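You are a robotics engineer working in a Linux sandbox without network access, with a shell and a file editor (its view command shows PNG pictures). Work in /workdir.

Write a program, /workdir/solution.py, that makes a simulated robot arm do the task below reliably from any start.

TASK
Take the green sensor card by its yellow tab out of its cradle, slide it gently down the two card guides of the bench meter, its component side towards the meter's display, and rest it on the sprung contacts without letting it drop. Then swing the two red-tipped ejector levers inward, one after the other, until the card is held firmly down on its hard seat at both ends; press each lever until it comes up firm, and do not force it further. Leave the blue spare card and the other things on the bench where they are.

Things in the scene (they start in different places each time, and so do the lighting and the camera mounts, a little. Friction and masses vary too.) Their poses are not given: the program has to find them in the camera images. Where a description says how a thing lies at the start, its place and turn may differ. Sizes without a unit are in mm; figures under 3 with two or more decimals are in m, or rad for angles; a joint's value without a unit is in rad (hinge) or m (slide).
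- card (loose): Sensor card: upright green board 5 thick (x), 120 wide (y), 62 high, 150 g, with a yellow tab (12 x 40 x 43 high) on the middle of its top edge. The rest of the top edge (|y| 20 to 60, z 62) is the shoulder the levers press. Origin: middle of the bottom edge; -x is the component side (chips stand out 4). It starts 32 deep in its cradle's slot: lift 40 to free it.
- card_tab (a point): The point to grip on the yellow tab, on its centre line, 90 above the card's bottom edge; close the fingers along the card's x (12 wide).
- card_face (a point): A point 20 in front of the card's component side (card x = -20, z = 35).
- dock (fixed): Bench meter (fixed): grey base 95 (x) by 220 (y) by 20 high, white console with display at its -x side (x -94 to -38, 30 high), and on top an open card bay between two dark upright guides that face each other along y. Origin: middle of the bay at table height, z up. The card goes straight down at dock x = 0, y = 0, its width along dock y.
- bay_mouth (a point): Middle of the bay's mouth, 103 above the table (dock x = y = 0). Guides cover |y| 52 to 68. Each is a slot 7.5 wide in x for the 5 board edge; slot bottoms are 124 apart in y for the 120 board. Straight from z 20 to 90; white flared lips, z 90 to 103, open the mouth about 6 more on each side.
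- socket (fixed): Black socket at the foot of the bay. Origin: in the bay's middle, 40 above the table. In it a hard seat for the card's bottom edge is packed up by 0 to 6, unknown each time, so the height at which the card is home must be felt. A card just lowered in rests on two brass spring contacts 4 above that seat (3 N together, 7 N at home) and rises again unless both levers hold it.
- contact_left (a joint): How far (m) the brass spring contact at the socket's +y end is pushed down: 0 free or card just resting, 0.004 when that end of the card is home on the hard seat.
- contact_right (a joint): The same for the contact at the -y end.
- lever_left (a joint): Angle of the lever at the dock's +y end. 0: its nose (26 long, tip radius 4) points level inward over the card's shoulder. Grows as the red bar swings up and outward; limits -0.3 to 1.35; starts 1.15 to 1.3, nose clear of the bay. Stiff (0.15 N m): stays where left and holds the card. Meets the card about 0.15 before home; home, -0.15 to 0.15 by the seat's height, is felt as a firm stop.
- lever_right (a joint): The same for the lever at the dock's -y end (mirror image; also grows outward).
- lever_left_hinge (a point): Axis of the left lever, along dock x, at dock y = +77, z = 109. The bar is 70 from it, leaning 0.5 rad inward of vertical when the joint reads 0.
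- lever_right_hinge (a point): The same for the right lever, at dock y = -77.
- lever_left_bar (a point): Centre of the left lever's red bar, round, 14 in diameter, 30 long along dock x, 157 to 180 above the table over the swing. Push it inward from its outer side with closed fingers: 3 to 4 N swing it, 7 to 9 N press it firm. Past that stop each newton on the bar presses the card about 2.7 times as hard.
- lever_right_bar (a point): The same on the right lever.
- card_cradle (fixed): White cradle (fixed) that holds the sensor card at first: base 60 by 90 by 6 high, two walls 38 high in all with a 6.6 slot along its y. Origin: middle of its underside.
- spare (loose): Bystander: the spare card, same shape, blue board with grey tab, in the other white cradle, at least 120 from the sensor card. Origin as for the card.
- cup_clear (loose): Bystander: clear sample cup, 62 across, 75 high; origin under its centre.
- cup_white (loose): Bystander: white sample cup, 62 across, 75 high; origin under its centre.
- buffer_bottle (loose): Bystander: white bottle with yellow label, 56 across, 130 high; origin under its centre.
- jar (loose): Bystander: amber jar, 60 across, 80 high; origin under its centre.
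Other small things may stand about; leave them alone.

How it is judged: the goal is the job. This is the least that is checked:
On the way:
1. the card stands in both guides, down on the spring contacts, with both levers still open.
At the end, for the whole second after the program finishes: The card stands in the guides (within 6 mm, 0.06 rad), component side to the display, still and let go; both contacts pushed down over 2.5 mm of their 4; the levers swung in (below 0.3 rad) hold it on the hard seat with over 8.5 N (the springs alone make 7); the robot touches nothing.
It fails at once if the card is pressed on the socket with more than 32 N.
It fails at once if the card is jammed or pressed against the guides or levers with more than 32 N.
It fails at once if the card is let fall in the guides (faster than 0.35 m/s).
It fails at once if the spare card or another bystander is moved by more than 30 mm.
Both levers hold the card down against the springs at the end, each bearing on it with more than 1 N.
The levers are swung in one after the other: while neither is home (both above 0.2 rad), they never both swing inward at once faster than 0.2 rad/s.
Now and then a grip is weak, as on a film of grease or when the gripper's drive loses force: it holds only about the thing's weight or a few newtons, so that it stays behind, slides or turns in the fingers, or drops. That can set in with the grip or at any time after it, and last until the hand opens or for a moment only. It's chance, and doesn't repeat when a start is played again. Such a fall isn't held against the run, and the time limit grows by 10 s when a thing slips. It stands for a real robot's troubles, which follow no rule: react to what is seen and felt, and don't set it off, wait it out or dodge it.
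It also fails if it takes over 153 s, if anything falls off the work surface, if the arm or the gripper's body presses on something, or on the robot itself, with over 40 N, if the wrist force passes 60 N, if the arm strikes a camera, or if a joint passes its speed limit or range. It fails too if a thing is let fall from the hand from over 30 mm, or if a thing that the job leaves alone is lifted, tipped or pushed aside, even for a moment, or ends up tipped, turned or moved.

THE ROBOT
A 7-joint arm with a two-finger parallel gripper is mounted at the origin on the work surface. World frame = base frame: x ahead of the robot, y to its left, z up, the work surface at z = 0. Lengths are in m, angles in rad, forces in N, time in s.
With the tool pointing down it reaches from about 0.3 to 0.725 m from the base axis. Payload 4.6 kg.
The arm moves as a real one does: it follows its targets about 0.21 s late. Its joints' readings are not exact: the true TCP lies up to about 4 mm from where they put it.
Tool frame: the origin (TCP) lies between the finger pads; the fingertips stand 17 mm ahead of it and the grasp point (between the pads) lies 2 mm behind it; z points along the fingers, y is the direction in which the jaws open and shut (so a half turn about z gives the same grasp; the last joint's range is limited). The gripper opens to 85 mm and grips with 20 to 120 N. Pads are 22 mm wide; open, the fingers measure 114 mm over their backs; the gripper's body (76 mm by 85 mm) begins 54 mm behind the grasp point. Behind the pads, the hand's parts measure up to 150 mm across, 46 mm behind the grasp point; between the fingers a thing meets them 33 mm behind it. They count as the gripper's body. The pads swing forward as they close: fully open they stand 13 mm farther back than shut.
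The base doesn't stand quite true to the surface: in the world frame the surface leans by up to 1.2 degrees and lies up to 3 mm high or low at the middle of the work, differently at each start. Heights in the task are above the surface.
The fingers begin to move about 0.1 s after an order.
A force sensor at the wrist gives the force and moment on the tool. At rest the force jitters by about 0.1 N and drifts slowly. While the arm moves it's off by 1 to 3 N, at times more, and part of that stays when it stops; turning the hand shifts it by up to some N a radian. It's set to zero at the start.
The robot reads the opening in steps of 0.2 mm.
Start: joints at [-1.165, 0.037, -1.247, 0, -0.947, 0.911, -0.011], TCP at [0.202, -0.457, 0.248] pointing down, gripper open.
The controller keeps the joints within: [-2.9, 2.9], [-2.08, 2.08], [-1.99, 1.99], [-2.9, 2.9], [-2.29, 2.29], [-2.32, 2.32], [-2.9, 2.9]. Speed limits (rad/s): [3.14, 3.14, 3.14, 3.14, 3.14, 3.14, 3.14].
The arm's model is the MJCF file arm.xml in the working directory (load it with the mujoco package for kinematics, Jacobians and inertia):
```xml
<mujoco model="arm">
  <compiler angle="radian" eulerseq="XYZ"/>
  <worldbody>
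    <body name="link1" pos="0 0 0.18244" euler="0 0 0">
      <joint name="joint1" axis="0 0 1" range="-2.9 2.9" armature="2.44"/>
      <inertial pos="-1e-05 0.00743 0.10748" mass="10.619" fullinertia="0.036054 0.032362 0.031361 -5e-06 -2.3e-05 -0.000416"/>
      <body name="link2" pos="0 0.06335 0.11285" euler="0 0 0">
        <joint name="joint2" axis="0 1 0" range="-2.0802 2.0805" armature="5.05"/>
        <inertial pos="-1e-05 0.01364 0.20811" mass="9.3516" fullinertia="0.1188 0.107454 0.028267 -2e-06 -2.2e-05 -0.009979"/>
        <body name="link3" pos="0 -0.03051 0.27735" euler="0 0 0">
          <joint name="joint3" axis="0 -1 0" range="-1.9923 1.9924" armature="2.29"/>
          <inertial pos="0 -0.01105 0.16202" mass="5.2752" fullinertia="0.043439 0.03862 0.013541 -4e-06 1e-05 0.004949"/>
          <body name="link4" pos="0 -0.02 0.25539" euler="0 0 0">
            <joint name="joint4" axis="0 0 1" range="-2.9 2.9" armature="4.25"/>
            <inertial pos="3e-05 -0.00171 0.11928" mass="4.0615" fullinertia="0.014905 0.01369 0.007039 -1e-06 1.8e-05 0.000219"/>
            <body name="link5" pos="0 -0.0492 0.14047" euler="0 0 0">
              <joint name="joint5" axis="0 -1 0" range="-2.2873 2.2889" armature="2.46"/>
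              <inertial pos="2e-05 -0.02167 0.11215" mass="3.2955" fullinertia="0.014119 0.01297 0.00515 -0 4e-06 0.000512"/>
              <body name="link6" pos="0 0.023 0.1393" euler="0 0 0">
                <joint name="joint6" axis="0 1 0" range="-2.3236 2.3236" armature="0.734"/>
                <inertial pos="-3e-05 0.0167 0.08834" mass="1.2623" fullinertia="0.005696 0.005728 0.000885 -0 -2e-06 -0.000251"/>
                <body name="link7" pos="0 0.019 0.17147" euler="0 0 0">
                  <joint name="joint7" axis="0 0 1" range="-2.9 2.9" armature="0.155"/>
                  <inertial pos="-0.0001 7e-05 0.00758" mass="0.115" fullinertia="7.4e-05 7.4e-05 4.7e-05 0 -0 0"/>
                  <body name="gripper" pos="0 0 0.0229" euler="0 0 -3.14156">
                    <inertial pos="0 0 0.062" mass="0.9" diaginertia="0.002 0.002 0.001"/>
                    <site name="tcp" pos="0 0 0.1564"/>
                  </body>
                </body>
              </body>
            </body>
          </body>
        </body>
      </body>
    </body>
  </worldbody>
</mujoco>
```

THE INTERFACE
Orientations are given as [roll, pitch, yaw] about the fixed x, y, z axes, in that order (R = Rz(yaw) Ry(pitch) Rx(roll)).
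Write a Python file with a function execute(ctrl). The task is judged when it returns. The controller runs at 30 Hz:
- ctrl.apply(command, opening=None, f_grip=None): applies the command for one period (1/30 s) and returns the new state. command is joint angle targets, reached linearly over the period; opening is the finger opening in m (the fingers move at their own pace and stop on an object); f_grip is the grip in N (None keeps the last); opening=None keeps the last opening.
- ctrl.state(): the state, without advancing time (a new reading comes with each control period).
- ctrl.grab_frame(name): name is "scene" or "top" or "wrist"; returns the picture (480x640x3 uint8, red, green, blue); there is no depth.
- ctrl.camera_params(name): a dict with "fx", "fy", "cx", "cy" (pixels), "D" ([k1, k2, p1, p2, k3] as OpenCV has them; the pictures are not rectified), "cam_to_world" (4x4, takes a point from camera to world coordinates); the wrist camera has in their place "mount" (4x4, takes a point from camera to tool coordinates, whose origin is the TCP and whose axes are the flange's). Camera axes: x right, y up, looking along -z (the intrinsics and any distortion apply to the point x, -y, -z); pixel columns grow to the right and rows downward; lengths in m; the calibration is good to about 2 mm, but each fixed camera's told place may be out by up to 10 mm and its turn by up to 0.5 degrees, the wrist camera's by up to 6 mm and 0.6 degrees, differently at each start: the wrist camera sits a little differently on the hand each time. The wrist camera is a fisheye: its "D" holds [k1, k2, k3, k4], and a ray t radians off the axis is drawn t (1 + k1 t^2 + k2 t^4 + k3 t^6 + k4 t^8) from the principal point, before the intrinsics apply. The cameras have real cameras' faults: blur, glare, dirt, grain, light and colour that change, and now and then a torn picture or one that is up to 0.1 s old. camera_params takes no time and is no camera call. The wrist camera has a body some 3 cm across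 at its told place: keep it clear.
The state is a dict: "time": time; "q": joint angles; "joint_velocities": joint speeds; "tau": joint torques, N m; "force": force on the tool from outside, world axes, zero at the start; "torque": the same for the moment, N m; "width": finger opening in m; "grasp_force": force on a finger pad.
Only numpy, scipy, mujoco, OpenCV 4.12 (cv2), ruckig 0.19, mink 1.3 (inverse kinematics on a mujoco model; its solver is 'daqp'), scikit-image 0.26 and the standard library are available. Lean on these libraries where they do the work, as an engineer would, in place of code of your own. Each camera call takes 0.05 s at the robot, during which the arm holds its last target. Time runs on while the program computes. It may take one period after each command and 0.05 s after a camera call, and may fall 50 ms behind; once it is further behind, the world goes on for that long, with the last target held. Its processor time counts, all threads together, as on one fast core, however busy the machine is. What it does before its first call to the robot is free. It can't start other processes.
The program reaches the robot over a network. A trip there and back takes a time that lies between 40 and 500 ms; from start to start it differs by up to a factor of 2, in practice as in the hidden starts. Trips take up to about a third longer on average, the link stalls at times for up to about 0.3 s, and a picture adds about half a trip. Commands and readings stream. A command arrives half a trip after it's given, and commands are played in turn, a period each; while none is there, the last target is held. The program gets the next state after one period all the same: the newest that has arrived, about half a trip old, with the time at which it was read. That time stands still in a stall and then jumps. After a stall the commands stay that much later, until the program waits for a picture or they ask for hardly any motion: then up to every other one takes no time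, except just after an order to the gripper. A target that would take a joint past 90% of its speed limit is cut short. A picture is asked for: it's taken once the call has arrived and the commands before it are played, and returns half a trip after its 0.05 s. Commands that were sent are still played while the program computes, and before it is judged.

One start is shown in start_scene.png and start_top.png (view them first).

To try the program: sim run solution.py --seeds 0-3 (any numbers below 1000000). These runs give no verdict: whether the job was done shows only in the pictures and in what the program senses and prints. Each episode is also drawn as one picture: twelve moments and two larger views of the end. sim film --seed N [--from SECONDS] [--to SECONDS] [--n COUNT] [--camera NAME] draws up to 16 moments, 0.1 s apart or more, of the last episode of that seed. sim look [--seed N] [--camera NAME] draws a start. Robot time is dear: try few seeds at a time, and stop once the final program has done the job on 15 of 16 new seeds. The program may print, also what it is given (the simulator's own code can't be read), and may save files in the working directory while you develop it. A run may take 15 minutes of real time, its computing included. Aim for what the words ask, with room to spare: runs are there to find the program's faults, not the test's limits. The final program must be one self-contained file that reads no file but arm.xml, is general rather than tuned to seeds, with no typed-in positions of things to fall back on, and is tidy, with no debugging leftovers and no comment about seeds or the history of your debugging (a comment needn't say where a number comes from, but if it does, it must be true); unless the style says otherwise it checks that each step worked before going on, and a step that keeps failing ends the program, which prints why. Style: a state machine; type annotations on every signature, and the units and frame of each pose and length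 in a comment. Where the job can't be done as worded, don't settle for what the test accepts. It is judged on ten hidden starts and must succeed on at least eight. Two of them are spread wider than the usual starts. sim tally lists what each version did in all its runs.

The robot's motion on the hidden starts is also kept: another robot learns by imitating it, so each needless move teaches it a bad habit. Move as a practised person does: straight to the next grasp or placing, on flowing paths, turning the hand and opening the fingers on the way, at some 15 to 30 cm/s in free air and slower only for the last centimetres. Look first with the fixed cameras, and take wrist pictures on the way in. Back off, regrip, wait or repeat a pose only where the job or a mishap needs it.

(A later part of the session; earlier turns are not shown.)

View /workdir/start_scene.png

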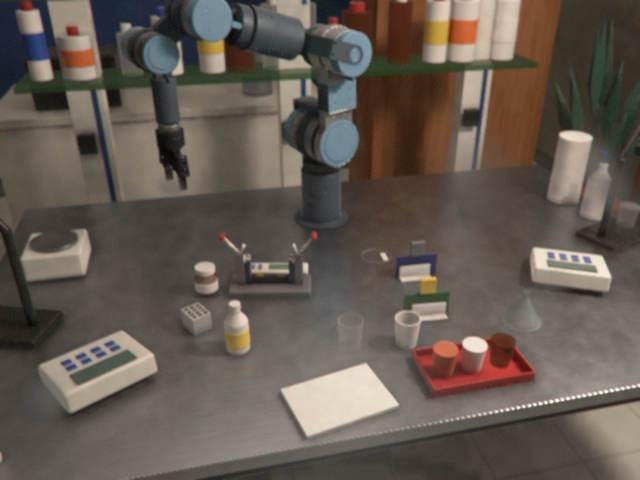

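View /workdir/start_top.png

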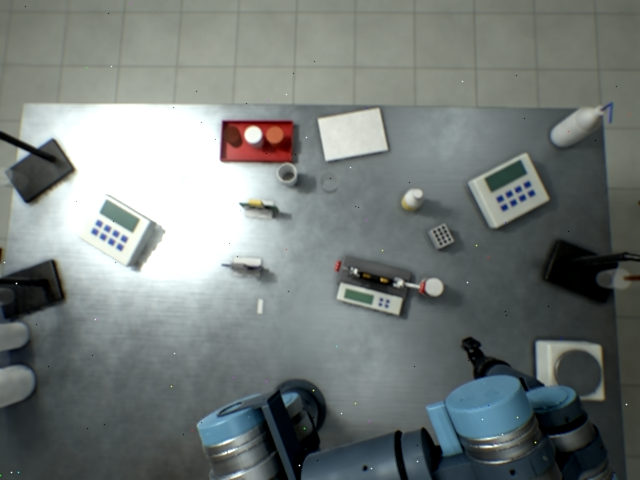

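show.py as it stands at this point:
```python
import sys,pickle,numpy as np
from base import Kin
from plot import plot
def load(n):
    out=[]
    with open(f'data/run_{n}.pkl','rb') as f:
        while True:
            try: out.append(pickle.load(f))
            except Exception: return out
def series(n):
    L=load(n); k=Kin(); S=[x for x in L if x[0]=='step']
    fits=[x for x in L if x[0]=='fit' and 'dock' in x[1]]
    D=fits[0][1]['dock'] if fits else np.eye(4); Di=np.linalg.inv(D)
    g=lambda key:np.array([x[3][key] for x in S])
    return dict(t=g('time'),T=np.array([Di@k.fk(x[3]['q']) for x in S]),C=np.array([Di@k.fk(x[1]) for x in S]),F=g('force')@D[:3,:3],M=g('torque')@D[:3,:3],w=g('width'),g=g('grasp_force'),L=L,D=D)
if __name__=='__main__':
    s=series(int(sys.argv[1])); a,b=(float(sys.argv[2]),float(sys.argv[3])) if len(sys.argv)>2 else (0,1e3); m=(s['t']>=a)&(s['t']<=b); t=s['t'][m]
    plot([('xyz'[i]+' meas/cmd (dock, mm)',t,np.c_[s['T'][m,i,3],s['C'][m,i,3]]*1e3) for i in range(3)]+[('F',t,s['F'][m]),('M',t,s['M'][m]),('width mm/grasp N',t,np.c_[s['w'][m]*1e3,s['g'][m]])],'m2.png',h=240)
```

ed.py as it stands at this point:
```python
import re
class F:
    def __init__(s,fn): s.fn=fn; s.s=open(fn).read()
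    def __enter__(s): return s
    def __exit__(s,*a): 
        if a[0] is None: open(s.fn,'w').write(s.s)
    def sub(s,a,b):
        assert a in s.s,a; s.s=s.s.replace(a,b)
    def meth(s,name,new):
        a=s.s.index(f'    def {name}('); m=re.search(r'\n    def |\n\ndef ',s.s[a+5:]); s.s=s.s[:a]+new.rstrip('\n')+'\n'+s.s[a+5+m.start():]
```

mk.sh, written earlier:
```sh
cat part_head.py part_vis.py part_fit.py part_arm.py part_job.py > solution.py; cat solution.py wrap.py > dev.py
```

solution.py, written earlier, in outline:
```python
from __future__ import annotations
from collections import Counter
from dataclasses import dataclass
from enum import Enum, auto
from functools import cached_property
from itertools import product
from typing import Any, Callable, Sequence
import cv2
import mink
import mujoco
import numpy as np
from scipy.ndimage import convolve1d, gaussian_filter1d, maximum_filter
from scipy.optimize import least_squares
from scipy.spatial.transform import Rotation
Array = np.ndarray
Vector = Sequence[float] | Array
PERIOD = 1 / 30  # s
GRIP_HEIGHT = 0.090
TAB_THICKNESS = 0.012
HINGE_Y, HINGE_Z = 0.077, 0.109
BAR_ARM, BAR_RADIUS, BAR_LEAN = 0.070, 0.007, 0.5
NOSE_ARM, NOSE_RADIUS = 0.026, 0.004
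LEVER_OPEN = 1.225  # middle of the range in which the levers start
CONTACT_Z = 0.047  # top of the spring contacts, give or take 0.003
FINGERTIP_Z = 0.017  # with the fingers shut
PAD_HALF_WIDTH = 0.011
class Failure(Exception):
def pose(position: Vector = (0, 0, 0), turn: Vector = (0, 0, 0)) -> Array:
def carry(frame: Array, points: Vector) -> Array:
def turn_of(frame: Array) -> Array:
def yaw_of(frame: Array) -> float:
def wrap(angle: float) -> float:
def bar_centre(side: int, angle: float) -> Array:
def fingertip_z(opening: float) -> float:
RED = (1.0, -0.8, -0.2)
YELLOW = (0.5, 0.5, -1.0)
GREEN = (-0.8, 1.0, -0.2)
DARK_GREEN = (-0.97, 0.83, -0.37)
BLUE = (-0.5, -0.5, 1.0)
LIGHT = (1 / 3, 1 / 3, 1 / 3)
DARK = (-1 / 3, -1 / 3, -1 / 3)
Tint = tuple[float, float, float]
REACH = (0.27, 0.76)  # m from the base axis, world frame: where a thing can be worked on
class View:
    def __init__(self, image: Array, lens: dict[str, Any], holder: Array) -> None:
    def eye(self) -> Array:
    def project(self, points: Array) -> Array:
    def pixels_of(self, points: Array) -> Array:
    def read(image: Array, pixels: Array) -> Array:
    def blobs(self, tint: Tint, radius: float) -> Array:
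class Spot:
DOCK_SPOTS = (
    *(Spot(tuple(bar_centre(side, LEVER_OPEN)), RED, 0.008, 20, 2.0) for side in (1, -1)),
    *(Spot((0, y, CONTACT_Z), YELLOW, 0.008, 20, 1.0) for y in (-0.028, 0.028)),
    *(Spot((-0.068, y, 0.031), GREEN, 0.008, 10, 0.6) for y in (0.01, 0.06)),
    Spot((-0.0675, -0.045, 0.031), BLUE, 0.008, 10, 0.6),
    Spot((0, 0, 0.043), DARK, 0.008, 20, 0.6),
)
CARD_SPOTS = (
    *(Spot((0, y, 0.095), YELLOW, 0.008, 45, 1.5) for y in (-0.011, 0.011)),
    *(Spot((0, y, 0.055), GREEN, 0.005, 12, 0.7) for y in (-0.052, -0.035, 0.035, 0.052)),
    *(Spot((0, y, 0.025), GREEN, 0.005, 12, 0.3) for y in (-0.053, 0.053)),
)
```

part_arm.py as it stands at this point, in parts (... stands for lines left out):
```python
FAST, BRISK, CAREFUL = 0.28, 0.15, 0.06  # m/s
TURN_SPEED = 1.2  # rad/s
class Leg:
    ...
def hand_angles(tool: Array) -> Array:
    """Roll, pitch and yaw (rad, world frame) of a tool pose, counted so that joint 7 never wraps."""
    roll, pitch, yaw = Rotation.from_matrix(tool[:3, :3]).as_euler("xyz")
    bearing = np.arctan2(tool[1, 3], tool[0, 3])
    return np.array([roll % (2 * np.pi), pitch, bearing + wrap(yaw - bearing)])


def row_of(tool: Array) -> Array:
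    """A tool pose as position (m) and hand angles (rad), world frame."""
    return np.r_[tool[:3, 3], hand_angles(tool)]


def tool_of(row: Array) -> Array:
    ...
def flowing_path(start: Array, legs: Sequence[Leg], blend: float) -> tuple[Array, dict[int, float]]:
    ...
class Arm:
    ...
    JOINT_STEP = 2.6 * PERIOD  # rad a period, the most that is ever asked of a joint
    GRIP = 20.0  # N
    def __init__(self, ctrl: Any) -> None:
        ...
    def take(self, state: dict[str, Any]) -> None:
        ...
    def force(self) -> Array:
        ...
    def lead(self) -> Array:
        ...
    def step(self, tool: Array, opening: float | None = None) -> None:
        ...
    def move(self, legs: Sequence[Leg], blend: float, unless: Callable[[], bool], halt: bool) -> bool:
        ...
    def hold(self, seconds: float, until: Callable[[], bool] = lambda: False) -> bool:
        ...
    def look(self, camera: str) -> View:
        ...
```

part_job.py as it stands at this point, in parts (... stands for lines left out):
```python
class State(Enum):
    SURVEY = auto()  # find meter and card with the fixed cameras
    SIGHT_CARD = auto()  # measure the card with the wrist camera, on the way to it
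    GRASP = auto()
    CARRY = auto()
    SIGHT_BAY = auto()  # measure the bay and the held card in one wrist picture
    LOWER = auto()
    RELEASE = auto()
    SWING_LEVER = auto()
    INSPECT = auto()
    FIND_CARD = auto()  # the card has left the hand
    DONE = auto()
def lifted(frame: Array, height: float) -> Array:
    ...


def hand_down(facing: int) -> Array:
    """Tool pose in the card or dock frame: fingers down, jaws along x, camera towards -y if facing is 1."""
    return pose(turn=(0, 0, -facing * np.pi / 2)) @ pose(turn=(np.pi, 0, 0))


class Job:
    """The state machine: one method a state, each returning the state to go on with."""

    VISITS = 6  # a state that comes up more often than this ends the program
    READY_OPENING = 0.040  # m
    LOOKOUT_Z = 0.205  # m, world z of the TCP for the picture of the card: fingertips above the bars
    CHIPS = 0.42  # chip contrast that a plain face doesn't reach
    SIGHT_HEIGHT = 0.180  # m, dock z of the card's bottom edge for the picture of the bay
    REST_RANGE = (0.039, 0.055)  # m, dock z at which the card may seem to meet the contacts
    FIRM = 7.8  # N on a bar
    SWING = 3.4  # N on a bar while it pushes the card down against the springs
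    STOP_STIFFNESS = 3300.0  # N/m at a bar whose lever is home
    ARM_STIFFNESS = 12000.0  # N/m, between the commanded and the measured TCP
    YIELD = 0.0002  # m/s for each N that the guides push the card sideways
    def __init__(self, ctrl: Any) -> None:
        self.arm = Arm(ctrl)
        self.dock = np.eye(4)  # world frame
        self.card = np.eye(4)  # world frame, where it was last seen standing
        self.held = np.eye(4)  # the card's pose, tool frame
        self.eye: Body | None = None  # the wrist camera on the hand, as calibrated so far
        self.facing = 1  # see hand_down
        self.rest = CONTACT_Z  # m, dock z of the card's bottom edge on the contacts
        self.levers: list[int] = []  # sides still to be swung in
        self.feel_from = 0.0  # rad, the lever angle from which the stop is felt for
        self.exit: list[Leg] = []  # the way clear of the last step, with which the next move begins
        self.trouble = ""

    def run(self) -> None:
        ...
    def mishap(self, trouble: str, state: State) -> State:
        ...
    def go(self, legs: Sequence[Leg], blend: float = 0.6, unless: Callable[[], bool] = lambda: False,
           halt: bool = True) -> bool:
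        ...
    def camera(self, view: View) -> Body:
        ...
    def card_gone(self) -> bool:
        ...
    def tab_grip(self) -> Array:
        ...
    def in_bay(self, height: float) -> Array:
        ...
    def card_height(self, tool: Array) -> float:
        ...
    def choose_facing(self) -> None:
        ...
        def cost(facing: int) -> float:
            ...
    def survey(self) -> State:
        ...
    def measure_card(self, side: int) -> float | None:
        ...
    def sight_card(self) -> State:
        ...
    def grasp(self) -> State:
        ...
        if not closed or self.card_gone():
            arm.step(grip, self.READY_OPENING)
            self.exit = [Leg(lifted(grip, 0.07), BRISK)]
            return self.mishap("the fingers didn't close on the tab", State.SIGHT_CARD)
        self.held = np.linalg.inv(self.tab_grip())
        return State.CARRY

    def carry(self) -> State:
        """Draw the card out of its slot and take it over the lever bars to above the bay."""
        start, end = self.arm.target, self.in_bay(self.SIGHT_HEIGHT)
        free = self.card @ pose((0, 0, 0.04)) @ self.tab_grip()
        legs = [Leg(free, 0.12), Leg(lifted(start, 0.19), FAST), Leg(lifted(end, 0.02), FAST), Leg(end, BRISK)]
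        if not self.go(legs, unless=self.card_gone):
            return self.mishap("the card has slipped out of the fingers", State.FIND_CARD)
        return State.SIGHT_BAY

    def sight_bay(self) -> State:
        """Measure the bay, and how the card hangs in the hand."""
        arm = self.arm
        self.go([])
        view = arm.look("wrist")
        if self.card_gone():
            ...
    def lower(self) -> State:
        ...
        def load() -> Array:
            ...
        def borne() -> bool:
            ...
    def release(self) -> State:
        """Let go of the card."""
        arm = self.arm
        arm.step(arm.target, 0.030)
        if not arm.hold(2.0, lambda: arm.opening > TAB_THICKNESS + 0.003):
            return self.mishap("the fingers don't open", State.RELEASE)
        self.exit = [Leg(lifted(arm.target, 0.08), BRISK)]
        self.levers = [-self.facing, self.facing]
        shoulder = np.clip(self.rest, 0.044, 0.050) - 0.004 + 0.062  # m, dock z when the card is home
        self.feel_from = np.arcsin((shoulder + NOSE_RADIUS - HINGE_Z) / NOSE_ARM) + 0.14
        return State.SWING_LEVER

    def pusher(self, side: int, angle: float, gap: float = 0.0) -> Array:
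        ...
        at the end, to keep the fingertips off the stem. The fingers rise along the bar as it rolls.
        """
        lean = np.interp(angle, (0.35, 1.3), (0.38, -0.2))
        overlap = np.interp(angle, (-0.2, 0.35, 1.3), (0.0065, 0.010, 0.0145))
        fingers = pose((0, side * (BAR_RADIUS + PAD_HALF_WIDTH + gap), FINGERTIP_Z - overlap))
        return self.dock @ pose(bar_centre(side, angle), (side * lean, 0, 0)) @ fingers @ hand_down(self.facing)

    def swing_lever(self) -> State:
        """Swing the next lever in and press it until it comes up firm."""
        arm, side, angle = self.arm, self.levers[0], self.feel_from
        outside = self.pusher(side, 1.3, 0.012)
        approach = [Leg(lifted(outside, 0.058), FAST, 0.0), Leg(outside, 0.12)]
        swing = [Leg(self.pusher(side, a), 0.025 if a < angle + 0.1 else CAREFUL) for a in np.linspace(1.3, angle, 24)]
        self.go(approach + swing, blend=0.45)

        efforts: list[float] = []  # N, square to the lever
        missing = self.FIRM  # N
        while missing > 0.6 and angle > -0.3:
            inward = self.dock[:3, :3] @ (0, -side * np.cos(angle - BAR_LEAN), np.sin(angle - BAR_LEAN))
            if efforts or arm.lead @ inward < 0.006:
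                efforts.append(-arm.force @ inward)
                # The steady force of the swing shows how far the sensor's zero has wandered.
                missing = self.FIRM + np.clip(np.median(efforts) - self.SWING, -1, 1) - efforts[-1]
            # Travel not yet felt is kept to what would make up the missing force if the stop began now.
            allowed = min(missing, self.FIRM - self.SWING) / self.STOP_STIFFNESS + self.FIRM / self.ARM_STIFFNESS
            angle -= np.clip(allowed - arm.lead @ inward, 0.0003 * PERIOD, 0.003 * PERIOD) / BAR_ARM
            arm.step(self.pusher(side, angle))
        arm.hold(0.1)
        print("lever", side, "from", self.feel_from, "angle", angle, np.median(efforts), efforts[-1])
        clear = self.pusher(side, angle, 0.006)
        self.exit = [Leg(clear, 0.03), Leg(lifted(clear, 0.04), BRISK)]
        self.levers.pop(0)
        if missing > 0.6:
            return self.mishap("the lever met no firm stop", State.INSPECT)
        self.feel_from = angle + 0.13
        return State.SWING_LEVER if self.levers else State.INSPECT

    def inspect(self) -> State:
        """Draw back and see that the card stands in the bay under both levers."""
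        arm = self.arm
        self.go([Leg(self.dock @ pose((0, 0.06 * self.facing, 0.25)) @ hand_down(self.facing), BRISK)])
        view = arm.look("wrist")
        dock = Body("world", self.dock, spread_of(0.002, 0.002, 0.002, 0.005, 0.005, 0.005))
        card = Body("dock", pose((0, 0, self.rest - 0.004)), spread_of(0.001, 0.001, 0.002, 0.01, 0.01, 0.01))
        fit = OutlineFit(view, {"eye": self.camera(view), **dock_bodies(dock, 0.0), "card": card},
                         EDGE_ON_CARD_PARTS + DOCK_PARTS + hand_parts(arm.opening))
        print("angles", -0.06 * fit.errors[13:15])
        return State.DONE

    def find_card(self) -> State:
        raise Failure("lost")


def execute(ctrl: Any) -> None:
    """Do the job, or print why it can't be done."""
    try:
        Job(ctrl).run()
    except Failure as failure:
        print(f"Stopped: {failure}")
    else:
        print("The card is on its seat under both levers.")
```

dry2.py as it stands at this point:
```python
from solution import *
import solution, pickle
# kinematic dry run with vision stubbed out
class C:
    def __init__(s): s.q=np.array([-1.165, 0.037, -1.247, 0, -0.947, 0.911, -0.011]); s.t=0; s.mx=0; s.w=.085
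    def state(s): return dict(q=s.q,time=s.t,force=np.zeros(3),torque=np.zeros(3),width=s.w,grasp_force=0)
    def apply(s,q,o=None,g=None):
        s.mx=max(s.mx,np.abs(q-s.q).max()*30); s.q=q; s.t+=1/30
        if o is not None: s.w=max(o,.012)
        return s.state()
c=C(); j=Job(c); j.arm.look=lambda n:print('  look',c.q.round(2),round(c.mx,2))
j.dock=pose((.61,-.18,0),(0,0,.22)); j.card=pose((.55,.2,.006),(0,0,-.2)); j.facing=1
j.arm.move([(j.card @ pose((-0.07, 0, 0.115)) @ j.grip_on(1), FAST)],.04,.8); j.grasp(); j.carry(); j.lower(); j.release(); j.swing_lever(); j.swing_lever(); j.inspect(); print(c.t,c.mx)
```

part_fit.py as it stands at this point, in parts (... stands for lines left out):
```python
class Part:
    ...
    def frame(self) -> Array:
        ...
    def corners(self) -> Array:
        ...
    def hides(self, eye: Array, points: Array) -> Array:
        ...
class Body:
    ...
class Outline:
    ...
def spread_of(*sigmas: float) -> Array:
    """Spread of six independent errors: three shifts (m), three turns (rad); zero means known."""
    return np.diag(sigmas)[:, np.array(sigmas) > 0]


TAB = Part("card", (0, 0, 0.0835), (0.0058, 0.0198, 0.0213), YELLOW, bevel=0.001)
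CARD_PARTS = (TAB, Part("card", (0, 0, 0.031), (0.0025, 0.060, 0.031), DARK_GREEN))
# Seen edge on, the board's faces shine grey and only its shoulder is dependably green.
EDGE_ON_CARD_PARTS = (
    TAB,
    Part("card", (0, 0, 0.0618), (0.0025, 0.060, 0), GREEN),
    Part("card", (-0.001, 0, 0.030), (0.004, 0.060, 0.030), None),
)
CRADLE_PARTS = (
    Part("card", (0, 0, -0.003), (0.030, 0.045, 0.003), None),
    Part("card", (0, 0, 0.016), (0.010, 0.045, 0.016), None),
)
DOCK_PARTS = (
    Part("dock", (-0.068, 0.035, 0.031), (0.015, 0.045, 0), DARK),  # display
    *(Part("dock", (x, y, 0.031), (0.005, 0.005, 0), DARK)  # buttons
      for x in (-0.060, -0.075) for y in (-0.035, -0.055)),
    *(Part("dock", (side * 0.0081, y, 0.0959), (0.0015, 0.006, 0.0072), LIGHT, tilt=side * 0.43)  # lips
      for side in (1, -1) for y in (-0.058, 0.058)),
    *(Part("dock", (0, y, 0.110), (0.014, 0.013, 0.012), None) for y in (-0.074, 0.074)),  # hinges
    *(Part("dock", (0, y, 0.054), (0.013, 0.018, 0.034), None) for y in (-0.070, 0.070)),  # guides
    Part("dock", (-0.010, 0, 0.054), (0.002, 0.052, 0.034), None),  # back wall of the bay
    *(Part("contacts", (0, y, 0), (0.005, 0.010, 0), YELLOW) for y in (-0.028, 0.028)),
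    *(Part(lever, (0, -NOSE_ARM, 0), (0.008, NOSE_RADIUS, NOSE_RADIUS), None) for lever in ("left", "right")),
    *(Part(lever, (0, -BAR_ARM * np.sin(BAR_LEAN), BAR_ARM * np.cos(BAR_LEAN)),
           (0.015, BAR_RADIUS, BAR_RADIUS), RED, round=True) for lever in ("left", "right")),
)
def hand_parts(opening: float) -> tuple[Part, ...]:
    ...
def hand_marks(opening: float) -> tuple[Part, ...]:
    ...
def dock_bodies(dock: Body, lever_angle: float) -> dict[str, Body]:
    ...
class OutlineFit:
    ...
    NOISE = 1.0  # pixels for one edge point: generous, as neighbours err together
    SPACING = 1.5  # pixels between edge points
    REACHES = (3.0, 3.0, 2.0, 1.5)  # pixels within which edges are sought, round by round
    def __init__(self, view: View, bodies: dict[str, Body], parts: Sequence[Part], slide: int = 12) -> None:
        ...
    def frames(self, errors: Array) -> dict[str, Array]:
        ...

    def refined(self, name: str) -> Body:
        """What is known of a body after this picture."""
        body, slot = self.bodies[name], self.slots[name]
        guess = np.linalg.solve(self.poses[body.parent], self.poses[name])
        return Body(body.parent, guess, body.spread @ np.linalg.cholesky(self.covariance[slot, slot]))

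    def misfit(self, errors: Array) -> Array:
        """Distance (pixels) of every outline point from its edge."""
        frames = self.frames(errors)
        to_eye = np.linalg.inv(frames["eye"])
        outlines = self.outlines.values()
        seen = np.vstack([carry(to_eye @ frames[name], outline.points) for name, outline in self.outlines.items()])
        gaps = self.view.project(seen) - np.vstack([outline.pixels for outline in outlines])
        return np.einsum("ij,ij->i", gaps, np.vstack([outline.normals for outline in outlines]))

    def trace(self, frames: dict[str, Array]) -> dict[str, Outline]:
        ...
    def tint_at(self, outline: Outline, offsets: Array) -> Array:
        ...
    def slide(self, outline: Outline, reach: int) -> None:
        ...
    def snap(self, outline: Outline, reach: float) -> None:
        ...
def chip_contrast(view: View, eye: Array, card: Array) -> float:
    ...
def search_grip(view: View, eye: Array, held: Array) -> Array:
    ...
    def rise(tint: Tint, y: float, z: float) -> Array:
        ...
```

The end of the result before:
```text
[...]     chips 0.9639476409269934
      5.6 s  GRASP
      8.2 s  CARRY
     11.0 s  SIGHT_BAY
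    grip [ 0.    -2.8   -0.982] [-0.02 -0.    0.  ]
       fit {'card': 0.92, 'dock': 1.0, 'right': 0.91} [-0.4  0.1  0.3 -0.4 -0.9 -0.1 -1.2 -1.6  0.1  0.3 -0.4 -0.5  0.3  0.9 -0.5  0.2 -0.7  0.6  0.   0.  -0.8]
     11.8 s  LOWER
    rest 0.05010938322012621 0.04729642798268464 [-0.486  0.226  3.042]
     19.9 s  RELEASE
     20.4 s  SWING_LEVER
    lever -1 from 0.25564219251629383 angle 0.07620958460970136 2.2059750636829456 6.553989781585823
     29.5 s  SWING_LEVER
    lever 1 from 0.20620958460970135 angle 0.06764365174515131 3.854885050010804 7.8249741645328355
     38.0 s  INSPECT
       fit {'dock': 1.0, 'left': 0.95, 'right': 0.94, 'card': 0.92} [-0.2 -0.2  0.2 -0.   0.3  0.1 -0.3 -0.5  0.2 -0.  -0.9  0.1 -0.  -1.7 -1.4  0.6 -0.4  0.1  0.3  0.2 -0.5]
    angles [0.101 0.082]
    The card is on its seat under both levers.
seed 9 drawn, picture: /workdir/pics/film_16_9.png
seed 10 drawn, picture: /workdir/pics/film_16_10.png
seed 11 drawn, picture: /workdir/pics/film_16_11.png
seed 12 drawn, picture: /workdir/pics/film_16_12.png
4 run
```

```bash
cd /workdir; cat > lev.py <<'E'
from show import *
P=[]
for n in sys.argv[1:]:
    s=series(int(n)); t=s['t']; m=t>t[np.nonzero(s['w']>.011)[0][-1]]
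    T=s['T'][m]; sd=np.sign(T[:,1,3]); tt=np.c_[0*sd,sd*np.cos(.5),np.sin(.5)+0*sd]
    P.append((f'{n} F xyz',t,s['F'])); P.append(('tangential F, M/.165, lead mm',t[m],np.c_[(s['F'][m]*tt).sum(1),(sd*s['M'][m,0]+.26)/.165,np.clip(-((s['C'][m,:3,3]-T[:,:3,3])*tt).sum(1)*1e3,-2,5)]))
plot(P,'m2.png',h=240)
E
python lev.py 261312 234891 204684
```

View /workdir/m2.png

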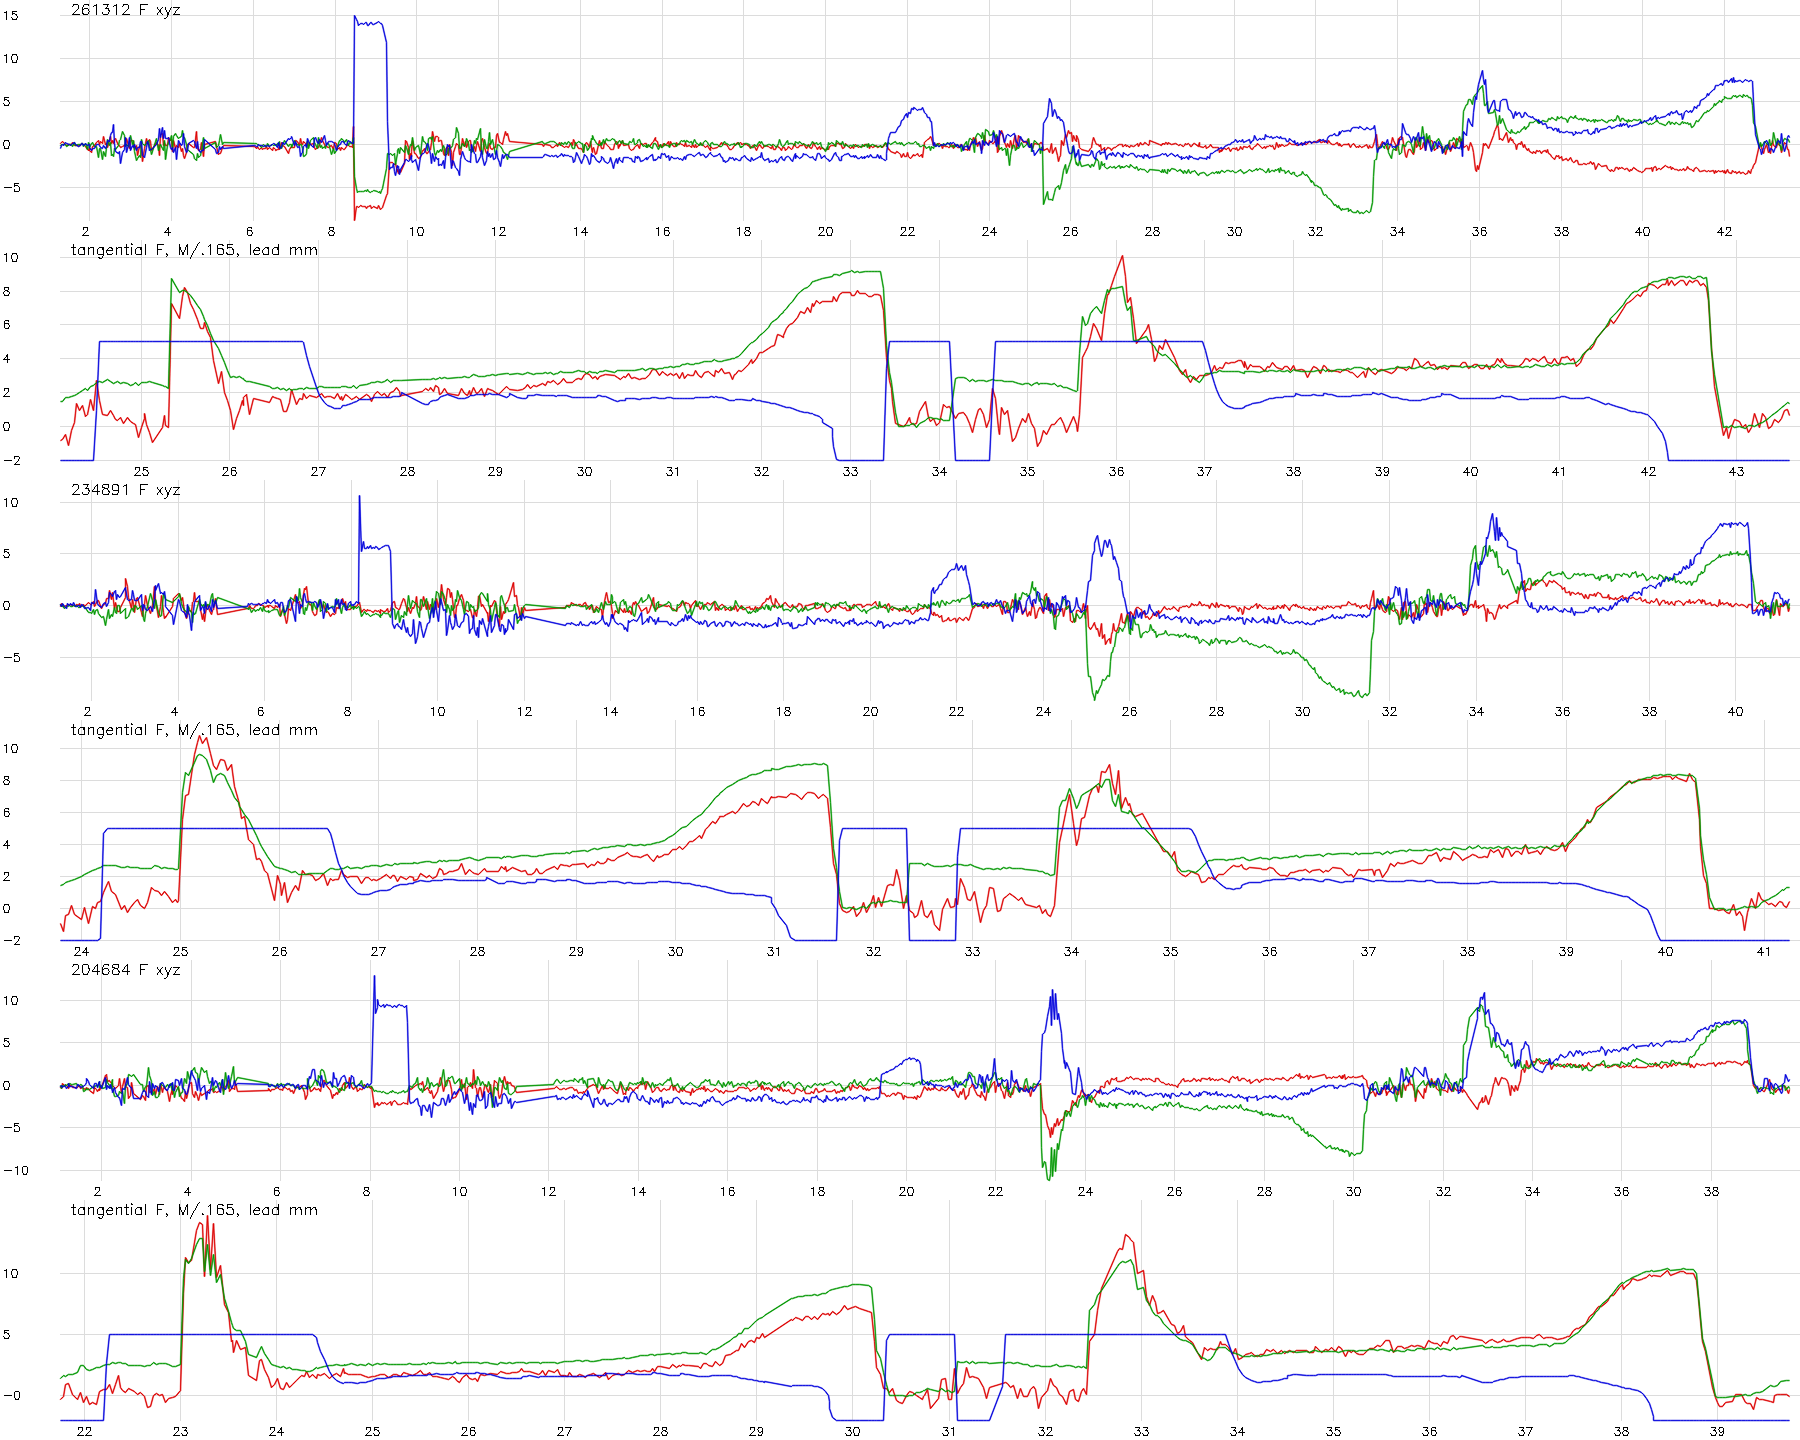

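```bash
cd /workdir; python - <<'E'
from ed import F
with F('part_arm.py') as f:
    f.sub('def row_of(','''def overreach(tool: Array) -> float:
    """How far (m) a tool pose (world frame) asks the arm to stretch beyond what it does with ease."""
    shoulder, wrist = np.array([0, 0, 0.295]), carry(tool, (0, 0, -0.351))  # m, world frame
    return max(float(np.linalg.norm(wrist - shoulder)) - 0.785, 0.0)


def drawn_in(tool: Array) -> Array:
    """A tool pose (world frame) moved towards the base axis as far as reaching it needs."""
    outward = tool[:3, 3] * (1, 1, 0) / np.hypot(*tool[:2, 3])
    return pose(-1.15 * overreach(tool) * outward) @ tool


def row_of(''')
with F('part_job.py') as f:
    f.meth('carry','''    def carry(self) -> State:
        """Draw the card out of its slot and take it over the lever bars to above the bay."""
        start, end = self.arm.target, drawn_in(self.in_bay(self.SIGHT_HEIGHT))
        free = self.card @ pose((0, 0, 0.04)) @ self.tab_grip()
        legs = [Leg(free, 0.12), Leg(drawn_in(lifted(start, 0.19)), FAST),
                Leg(drawn_in(lifted(end, 0.02)), FAST), Leg(end, BRISK)]
        if not self.go(legs, unless=self.card_gone):
            return self.mishap("the card has slipped out of the fingers", State.FIND_CARD)
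        return State.SIGHT_BAY
''')
    f.meth('pusher','''    def pusher(self, side: int, angle: float, sway: float, gap: float = 0.0) -> Array:
        """Tool pose (world frame) with the shut fingers `gap` m outside a bar at a lever angle (rad).

        The hand leans with the lever: outward at first, so that the pads don't jam on the bar, and inward
        at the end, to keep the fingertips off the stem. The fingers rise along the bar, at first faster
        than it rolls, so that friction helps the swing. `sway` (rad) tips the hand along the bar.
        """
        lean = np.interp(angle, (0.35, 1.3), (0.38, -0.15))
        overlap = np.interp(angle, (-0.2, 0.35, 0.8, 1.3), (0.0065, 0.0095, 0.012, 0.019))
        bar = self.dock @ pose(bar_centre(side, angle), (side * lean, 0, 0)) @ pose(turn=(0, sway, 0))
        fingers = pose((0, side * (BAR_RADIUS + PAD_HALF_WIDTH + gap), FINGERTIP_Z - overlap))
        return bar @ fingers @ hand_down(self.facing)

    def effort(self, side: int, angle: float) -> float:
        """The fingers' inward moment on a lever at an angle (rad), as a force (N) square to its bar's arm."""
        touch = bar_centre(side, angle) - (0, side * HINGE_Y, HINGE_Z)  # m from the hinge, dock axes
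        touch += BAR_RADIUS * np.array([0, side * np.cos(0.38), np.sin(0.38)])
        return float(side * np.cross(touch, -self.arm.force @ self.dock[:3, :3])[0] / BAR_ARM)
''')
    f.meth('swing_lever','''    def swing_lever(self) -> State:
        """Swing the next lever in and press it until it comes up firm."""
        arm, side, angle = self.arm, self.levers.pop(0), self.feel_from
        sways = sorted(np.linspace(-0.3, 0.3, 13), key=abs)
        sway = min(sways, key=lambda sway: overreach(lifted(self.pusher(side, 1.3, sway, 0.012), 0.06)))
        outside = self.pusher(side, 1.3, sway, 0.012)
        approach = [Leg(lifted(outside, 0.06), FAST, 0.0), Leg(outside, 0.12)]
        swing = [Leg(self.pusher(side, passing, sway), 0.025 if passing < angle + 0.1 else CAREFUL)
                 for passing in np.linspace(1.3, angle, 24)]
        self.go(approach + swing, blend=0.45)

        efforts: list[float] = []  # N
        missing = self.FIRM  # N
        while missing > 0.7 and angle > -0.3:
            lead = arm.lead @ self.dock[:3, :3] @ (0, -side * np.cos(angle - BAR_LEAN), np.sin(angle - BAR_LEAN))
            if efforts or lead < 0.006:
                efforts.append(self.effort(side, angle))
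                # A steady force outside the range that swings a lever is the sensor's drift.
                steady = np.median(efforts)
                drift = np.clip(steady - np.clip(steady, *self.SWING), -1.5, 1.5)
                missing = self.FIRM - (efforts[-1] - drift)
            # Travel not yet felt is kept to what would make up the missing force if the stop began now.
            allowed = min(missing, self.FIRM - self.SWING[0]) / self.STOP_STIFFNESS + self.ARM_GIVE
            angle -= np.clip(allowed - lead, 0.0003 * PERIOD, 0.003 * PERIOD) / BAR_ARM
            arm.step(self.pusher(side, angle, sway))
        arm.hold(0.1)
        print("lever", side, "from", self.feel_from, "angle", angle, steady, efforts[-1], sway)
        clear = self.pusher(side, angle, sway, 0.006)
        self.exit = [Leg(clear, 0.03), Leg(lifted(clear, 0.04), BRISK)]
        if missing > 0.7:
            return self.mishap("the lever met no firm stop", State.INSPECT)
        self.feel_from = max(angle + 0.11, self.feel_from - 0.04)
        self.firm.add(side)
        return State.SWING_LEVER if self.levers else State.INSPECT
''')
    f.meth('inspect','''    def look_into_bay(self, lever_angle: float) -> OutlineFit:
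        """Draw back above the bay and fit the card in it and the levers, expected near an angle (rad)."""
        self.go([Leg(drawn_in(self.dock @ pose((0, 0.06 * self.facing, 0.25)) @ hand_down(self.facing)), BRISK)])
        view = self.arm.look("wrist")
        dock = Body("world", self.dock, spread_of(0.002, 0.002, 0.002, 0.005, 0.005, 0.005))
        card = Body("dock", pose((0, 0, CONTACT_Z - 0.002)), spread_of(0.001, 0.002, 0.004, 0.015, 0.015, 0.01))
        return OutlineFit(view, {"eye": self.camera(view), **dock_bodies(dock, lever_angle), "card": card},
                          EDGE_ON_CARD_PARTS + DOCK_PARTS + hand_parts(self.arm.opening))

    def inspect(self) -> State:
        """See that the card stands in the bay under both levers."""
        fit = self.look_into_bay(0.0)
        print("angles", -0.06 * fit.errors[13:15], fit.refined("card").guess[:3, 3] * 1e3)
        if not stands_in_bay(fit):
            return self.mishap("the card isn't seen standing in the bay", State.INSPECT)
        self.levers = [side for side in (-self.facing, self.facing) if side not in self.firm or not swung_in(fit, side)]
        if self.levers:
            self.feel_from = self.HIGHEST_HOME + 0.1
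            return self.mishap("a lever isn't home", State.SWING_LEVER)
        return State.DONE
''')
    f.meth('find_card','''    def find_card(self) -> State:
        """After a slip, go on from where the card has come down: its cradle or the bay."""
        arm = self.arm
        here = arm.tool[:2, 3]  # m, world frame
        self.exit = [Leg(lifted(arm.target, max(self.LOOKOUT_Z - arm.target[2, 3], 0)), BRISK, self.READY_OPENING)]
        if np.linalg.norm(here - self.card[:2, 3]) < np.linalg.norm(here - self.dock[:2, 3]):
            return State.SIGHT_CARD
        if not stands_in_bay(self.look_into_bay(LEVER_OPEN)):
            raise Failure("the card has fallen and stands neither in its cradle nor in the bay")
        self.levers, self.feel_from = [-self.facing, self.facing], self.HIGHEST_HOME + 0.1
        return State.SWING_LEVER
''')
    f.sub("    SWING = 3.4  # N on a bar while it pushes the card down against the springs","    SWING = (2.8, 3.8)  # N on a bar while it pushes the card down against the springs\n    HIGHEST_HOME = 0.12  # rad, lever angle on the most packed seat")
    f.sub("    ARM_STIFFNESS = 12000.0  # N/m, between the commanded and the measured TCP","    ARM_GIVE = 0.0003  # m by which the TCP stays behind its target while pressing")
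    f.sub("/ NOSE_ARM) + 0.14","/ NOSE_ARM) + 0.11")
    f.sub("        self.feel_from = 0.0","        self.firm: set[int] = set()  # sides that have come up firm\n        self.feel_from = 0.0")
    f.sub("class Job:",'''def stands_in_bay(fit: OutlineFit) -> bool:
    """Whether a fit shows the card upright at the foot of the bay."""
    card = fit.refined("card").guess  # dock frame
    tab = fit.tint_of(TAB)
    placed = np.abs(card[:3, 3] - (0, 0, CONTACT_Z - 0.002)) < (0.004, 0.006, 0.012)
    return bool(fit.support["card"] > 0.6 and tab > 15 and placed.all() and np.abs(turn_of(card)).max() < 0.06)


def swung_in(fit: OutlineFit, side: int) -> bool:
    """Whether a fit shows a lever's bar over the card; side is +1 for the left lever, -1 for the right."""
    name = "left" if side > 0 else "right"
    bar = carry(fit.refined(name).guess, BARS[name].centre)  # m, dock frame
    return bool(fit.support[name] > 0.5 and fit.tint_of(BARS[name]) > 10 and abs(bar[1]) < bar_centre(1, 0.25)[1])


class Job:''')
with F('part_fit.py') as f:
    f.sub('''    *(Part(lever, (0, -BAR_ARM * np.sin(BAR_LEAN), BAR_ARM * np.cos(BAR_LEAN)),
           (0.015, BAR_RADIUS, BAR_RADIUS), RED, round=True) for lever in ("left", "right")),
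''','''    *BARS.values(),
''')
    f.sub('DOCK_PARTS = (','''BARS = {lever: Part(lever, (0, -BAR_ARM * np.sin(BAR_LEAN), BAR_ARM * np.cos(BAR_LEAN)),
                    (0.015, BAR_RADIUS, BAR_RADIUS), RED, round=True) for lever in ("left", "right")}
DOCK_PARTS = (''')
    f.sub('    def misfit(','''    def tint_of(self, part: Part) -> float:
        """How strongly (grey levels) the picture shows a part's tint around its fitted centre."""
        points = carry(np.linalg.solve(self.poses["eye"], self.poses[part.body]), (part.corners + part.centre) / 2)
        return float(np.median(self.view.read(self.view.rgb, self.view.project(points)) @ part.tint))

    def misfit(''')
E
sh mk.sh; cat > dry2.py <<'E'
from solution import *
import solution,io,contextlib,sys
class C:
    def __init__(s): s.q=np.array([-1.165, 0.037, -1.247, 0, -0.947, 0.911, -0.011]); s.t=0; s.mx=0; s.w=.085; s.f=np.zeros(3); s.Q=[]
    def state(s): return dict(q=s.q,time=s.t,force=s.f,width=s.w)
    def apply(s,q,o=None,g=None):
        s.mx=max(s.mx,np.abs(q-s.q).max()*30); s.q=q; s.t+=1/30; s.Q.append(q)
        if o is not None: s.w=max(o,.012)
        return s.state()
rng=np.random.default_rng(int(sys.argv[1])); bad=0
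for i in range(50):
    while True:
        d=np.array([rng.uniform(.36,.72),rng.uniform(-.35,.08)]); k=np.array([rng.uniform(.33,.7),rng.uniform(0,.42)])
        if np.hypot(*d)<.725 and np.hypot(*k)<.725 and np.linalg.norm(d-k)>.19: break
    c=C(); j=Job(c); j.dock=pose((*d,0),(0,0,rng.uniform(-.5,.5))); j.card=pose((*k,.006),(0,0,rng.uniform(-1.1,1.1)+(np.pi if i%10==0 else 0))); st=''
    try:
      with contextlib.redirect_stdout(io.StringIO()):
        st='look'; j.choose_facing(); lo=j.card@pose((-.075,0,0))@j.tab_grip(); j.go([Leg(lifted(lo,.205-lo[2,3]),FAST,.04)],.8)
        st='grasp'; j.grasp(); st='carry'; j.carry(); st='lower'; j.go([Leg(j.in_bay(.15),.1),Leg(j.in_bay(.047),.05)]); j.release()
        j.effort=lambda s,a:3.2 if a>.05 else 9
        st='l1'; j.swing_lever(); st='l2'; j.swing_lever(); st='insp'; j.go([Leg(drawn_in(j.dock @ pose((0, 0.06 * j.facing, 0.25)) @ hand_down(j.facing)), BRISK)])
      Q=np.array(c.Q); m=(np.array([2.9,2.08,1.99,2.9,2.29,2.32,2.9])-abs(Q).max(0))
      if c.mx>1.6 or m.min()<.1: print('hi',d.round(2),k.round(2),j.facing,round(c.mx,2),m.round(2))
    except Failure as e: print('FAIL',st,d.round(2),round(yaw_of(j.dock),2),k.round(2),round(yaw_of(j.card),2),j.facing,e,c.q.round(2))
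E
for i in 1 2 3 4; do python dry2.py $i > d$i.txt & done; wait; cat d?.txt
```

```text
hi [ 0.71 -0.04] [0.53 0.12] 1 1.66 [1.74 1.19 0.41 2.53 1.25 0.84 0.77]
FAIL l2 [ 0.66 -0.23] 0.31 [0.41 0.27] -2.12 -1 the arm can't reach [ 0.658 -0.22   0.225] [-0.48  0.92 -0.38  0.31 -0.36  1.66 -2.24]
hi [ 0.6  -0.24] [0.61 0.09] -1 1.97 [1.74 1.17 0.44 2.56 1.26 0.92 0.33]
FAIL l1 [ 0.66 -0.28] 0.19 [0.47 0.13] -0.71 1 the arm can't reach [ 0.68  -0.397  0.212] [-0.64  1.   -0.28  0.23 -0.31  1.47  0.81]
FAIL l1 [ 0.65 -0.2 ] 0.5 [0.53 0.08] -0.56 1 the arm can't reach [ 0.709 -0.309  0.212] [-0.53  0.99 -0.3   0.25 -0.3   1.52  0.62]
hi [ 0.46 -0.21] [0.45 0.24] -1 1.6 [1.74 1.39 0.14 2.62 1.21 1.06 0.23]
hi [ 0.64 -0.24] [0.36 0.4 ] -1 1.73 [1.74 1.18 0.19 2.54 1.14 0.9  0.65]
hi [ 0.55 -0.09] [0.34 0.08] 1 1.22 [1.74 1.27 0.   2.52 1.09 1.2  1.26]
hi [ 0.7  -0.01] [0.58 0.35] -1 1.97 [1.74 1.18 0.31 2.55 1.2  0.79 0.58]
hi [ 0.4 -0.2] [0.36 0.25] -1 1.08 [1.74 1.29 0.09 2.52 1.09 1.38 0.71]
hi [ 0.59 -0.1 ] [0.35 0.02] 1 1.61 [1.74 1.37 0.01 2.52 1.12 1.19 0.31]
hi [ 0.59 -0.33] [0.36 0.03] 1 1.14 [1.74 1.2  0.02 2.53 1.11 1.   1.31]
FAIL l2 [ 0.65 -0.24] 0.25 [0.43 0.35] -0.82 -1 the arm can't reach [ 0.688 -0.385  0.198] [-0.69  1.03 -0.23  0.33 -0.47  1.33 -2.39]
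hi [ 0.4  -0.33] [0.59 0.19] 1 1.45 [1.74 1.29 0.08 2.69 1.25 0.98 1.76]
hi [ 0.42 -0.27] [0.55 0.05] -1 1.64 [1.74 1.66 0.51 2.52 1.28 1.29 0.84]
hi [ 0.61 -0.11] [0.35 0.12] 1 1.04 [1.74 1.18 0.05 2.59 1.11 0.94 1.6 ]
hi [ 0.36 -0.22] [0.33 0.35] -1 1.13 [1.74 1.25 0.08 2.52 1.07 1.38 0.73]
FAIL l2 [ 0.68 -0.25] 0.07 [0.39 0.16] 1.01 1 the arm can't reach [ 0.677 -0.184  0.188] [-0.46  0.95 -0.43  0.35 -0.35  1.59  1.14]
hi [ 0.4  -0.27] [0.35 0.35] -1 1.43 [1.74 1.3  0.01 2.67 1.09 1.11 0.12]
hi [ 0.62 -0.25] [0.36 0.31] 1 1.1 [1.74 1.27 0.08 2.51 1.08 1.02 0.98]
hi [ 0.42 -0.28] [0.49 0.25] 1 1.4 [1.74 1.33 0.06 2.68 1.2  1.03 1.89]
hi [ 0.38 -0.23] [0.45 0.08] 1 1.52 [1.74 1.52 0.05 2.58 1.18 1.28 0.33]
hi [ 0.38 -0.13] [0.43 0.18] -1 1.68 [1.74 1.63 0.21 2.52 1.2  1.38 0.79]
hi [ 0.39 -0.25] [0.63 0.24] -1 1.69 [1.74 1.14 0.4  2.52 1.28 0.91 0.76]
hi [ 0.61 -0.22] [0.33 0.41] -1 1.2 [1.74 1.19 0.05 2.52 1.05 1.01 0.89]
FAIL look [ 0.71 -0.08] 0.29 [0.55 0.41] -2.5 -1 the arm can't reach [0.611 0.443 0.205] [ 0.62  0.98 -0.3   0.   -0.32  1.54  1.55]
hi [ 0.38 -0.19] [0.36 0.08] 1 0.98 [1.74 1.41 0.06 2.52 1.14 1.39 1.02]
hi [ 0.41 -0.22] [0.51 0.36] 1 1.21 [1.74 1.44 0.   2.64 1.17 1.19 1.17]
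hi [ 0.69 -0.18] [0.46 0.15] -1 1.63 [1.74 1.2  0.24 2.52 1.18 0.84 0.8 ]
hi [0.55 0.03] [0.35 0.25] 1 1.08 [1.74 1.28 0.08 2.53 1.09 1.17 0.67]
hi [ 0.7  -0.12] [0.33 0.03] 1 1.16 [ 1.74  1.16 -0.    2.51  1.12  0.86  1.14]
hi [ 0.36 -0.2 ] [0.61 0.29] 1 0.9 [1.74 1.41 0.1  2.54 1.21 1.04 1.25]
hi [ 0.6  -0.28] [0.51 0.28] -1 2.01 [1.74 1.16 0.27 2.56 1.18 0.89 0.39]
hi [ 0.43 -0.29] [0.33 0.36] -1 1.37 [1.74 1.21 0.06 2.68 1.06 0.99 0.11]
FAIL look [ 0.68 -0.15] 0.41 [0.63 0.34] 3.14 -1 the arm can't reach [0.69  0.314 0.206] [ 0.42  0.99 -0.3   0.   -0.3   1.56  1.97]
hi [ 0.66 -0.03] [0.35 0.09] 1 1.28 [1.74 1.15 0.04 2.55 1.1  0.93 1.02]
hi [0.43 0.08] [0.33 0.29] -1 1.83 [1.74 1.22 0.06 2.52 1.06 1.38 0.7 ]
hi [0.4  0.06] [0.35 0.39] 1 1.14 [1.74 1.24 0.07 2.52 1.07 1.34 0.63]
hi [ 0.36 -0.16] [0.58 0.26] -1 1.29 [ 1.74  1.4  -0.    2.56  1.16  1.16  0.31]
hi [ 0.5  -0.09] [0.34 0.35] -1 1.16 [1.74 1.22 0.07 2.52 1.06 1.34 0.85]
FAIL l1 [ 0.68 -0.14] 0.48 [0.49 0.33] -0.29 1 the arm can't reach [ 0.741 -0.251  0.212] [-0.44  1.   -0.3   0.24 -0.28  1.52  0.71]
hi [ 0.45 -0.13] [0.36 0.29] 1 1.09 [1.74 1.27 0.08 2.52 1.08 1.37 1.06]
hi [ 0.56 -0.08] [0.35 0.09] 1 1.39 [1.74 1.29 0.04 2.52 1.1  1.18 0.71]
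hi [ 0.7 -0.1] [0.36 0.06] 1 1.42 [1.74 1.17 0.05 2.53 1.11 0.88 0.66]
hi [ 0.66 -0.08] [0.33 0.12] 1 1.03 [1.74 1.27 0.01 2.52 1.11 1.01 1.15]
FAIL look [0.66 0.07] -0.11 [0.59 0.35] -2.59 -1 the arm can't reach [0.65  0.381 0.205] [ 0.52  0.98 -0.3   0.   -0.33  1.53  1.54]
hi [ 0.39 -0.08] [0.34 0.28] 1 1.34 [ 1.74  1.21 -0.    2.56  1.06  1.36  0.49]
FAIL l1 [ 0.63 -0.3 ] 0.4 [0.56 0.11] -0.8 1 the arm can't reach [ 0.665 -0.383  0.213] [-0.62  0.98 -0.29  0.19 -0.33  1.51  0.62]
FAIL l1 [ 0.66 -0.25] 0.42 [0.67 0.21] 0.44 1 the arm can't reach [ 0.695 -0.339  0.213] [-0.54  0.99 -0.29  0.18 -0.28  1.54  0.67]
hi [ 0.44 -0.15] [0.38 0.34] 1 1.24 [1.74 1.29 0.1  2.52 1.09 1.35 0.44]
FAIL look [ 0.65 -0.19] 0.44 [0.66 0.21] -2.54 -1 the arm can't reach [0.713 0.247 0.206] [ 0.32  0.98 -0.3   0.   -0.32  1.53  1.3 ]
FAIL l1 [ 0.72 -0.04] 0.44 [0.45 0.22] 0.93 1 the arm can't reach [ 0.782 -0.179  0.204] [-0.37  1.   -0.32  0.3  -0.26  1.45  0.84]
hi [0.53 0.04] [0.34 0.16] 1 1.09 [1.74 1.27 0.07 2.52 1.09 1.32 0.86]
hi [ 0.62 -0.35] [0.37 0.1 ] 1 1.02 [1.74 1.16 0.08 2.53 1.13 0.83 1.39]
FAIL look [0.62 0.05] 0.06 [0.62 0.36] -2.57 -1 the arm can't reach [0.662 0.361 0.207] [ 0.49  0.97 -0.3   0.   -0.37  1.5   1.5 ]
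hi [ 0.54 -0.13] [0.36 0.1 ] 1 0.97 [1.74 1.38 0.07 2.52 1.13 1.28 0.87]
hi [ 0.41 -0.06] [0.36 0.27] 1 1.26 [1.74 1.27 0.08 2.52 1.08 1.39 0.59]
```

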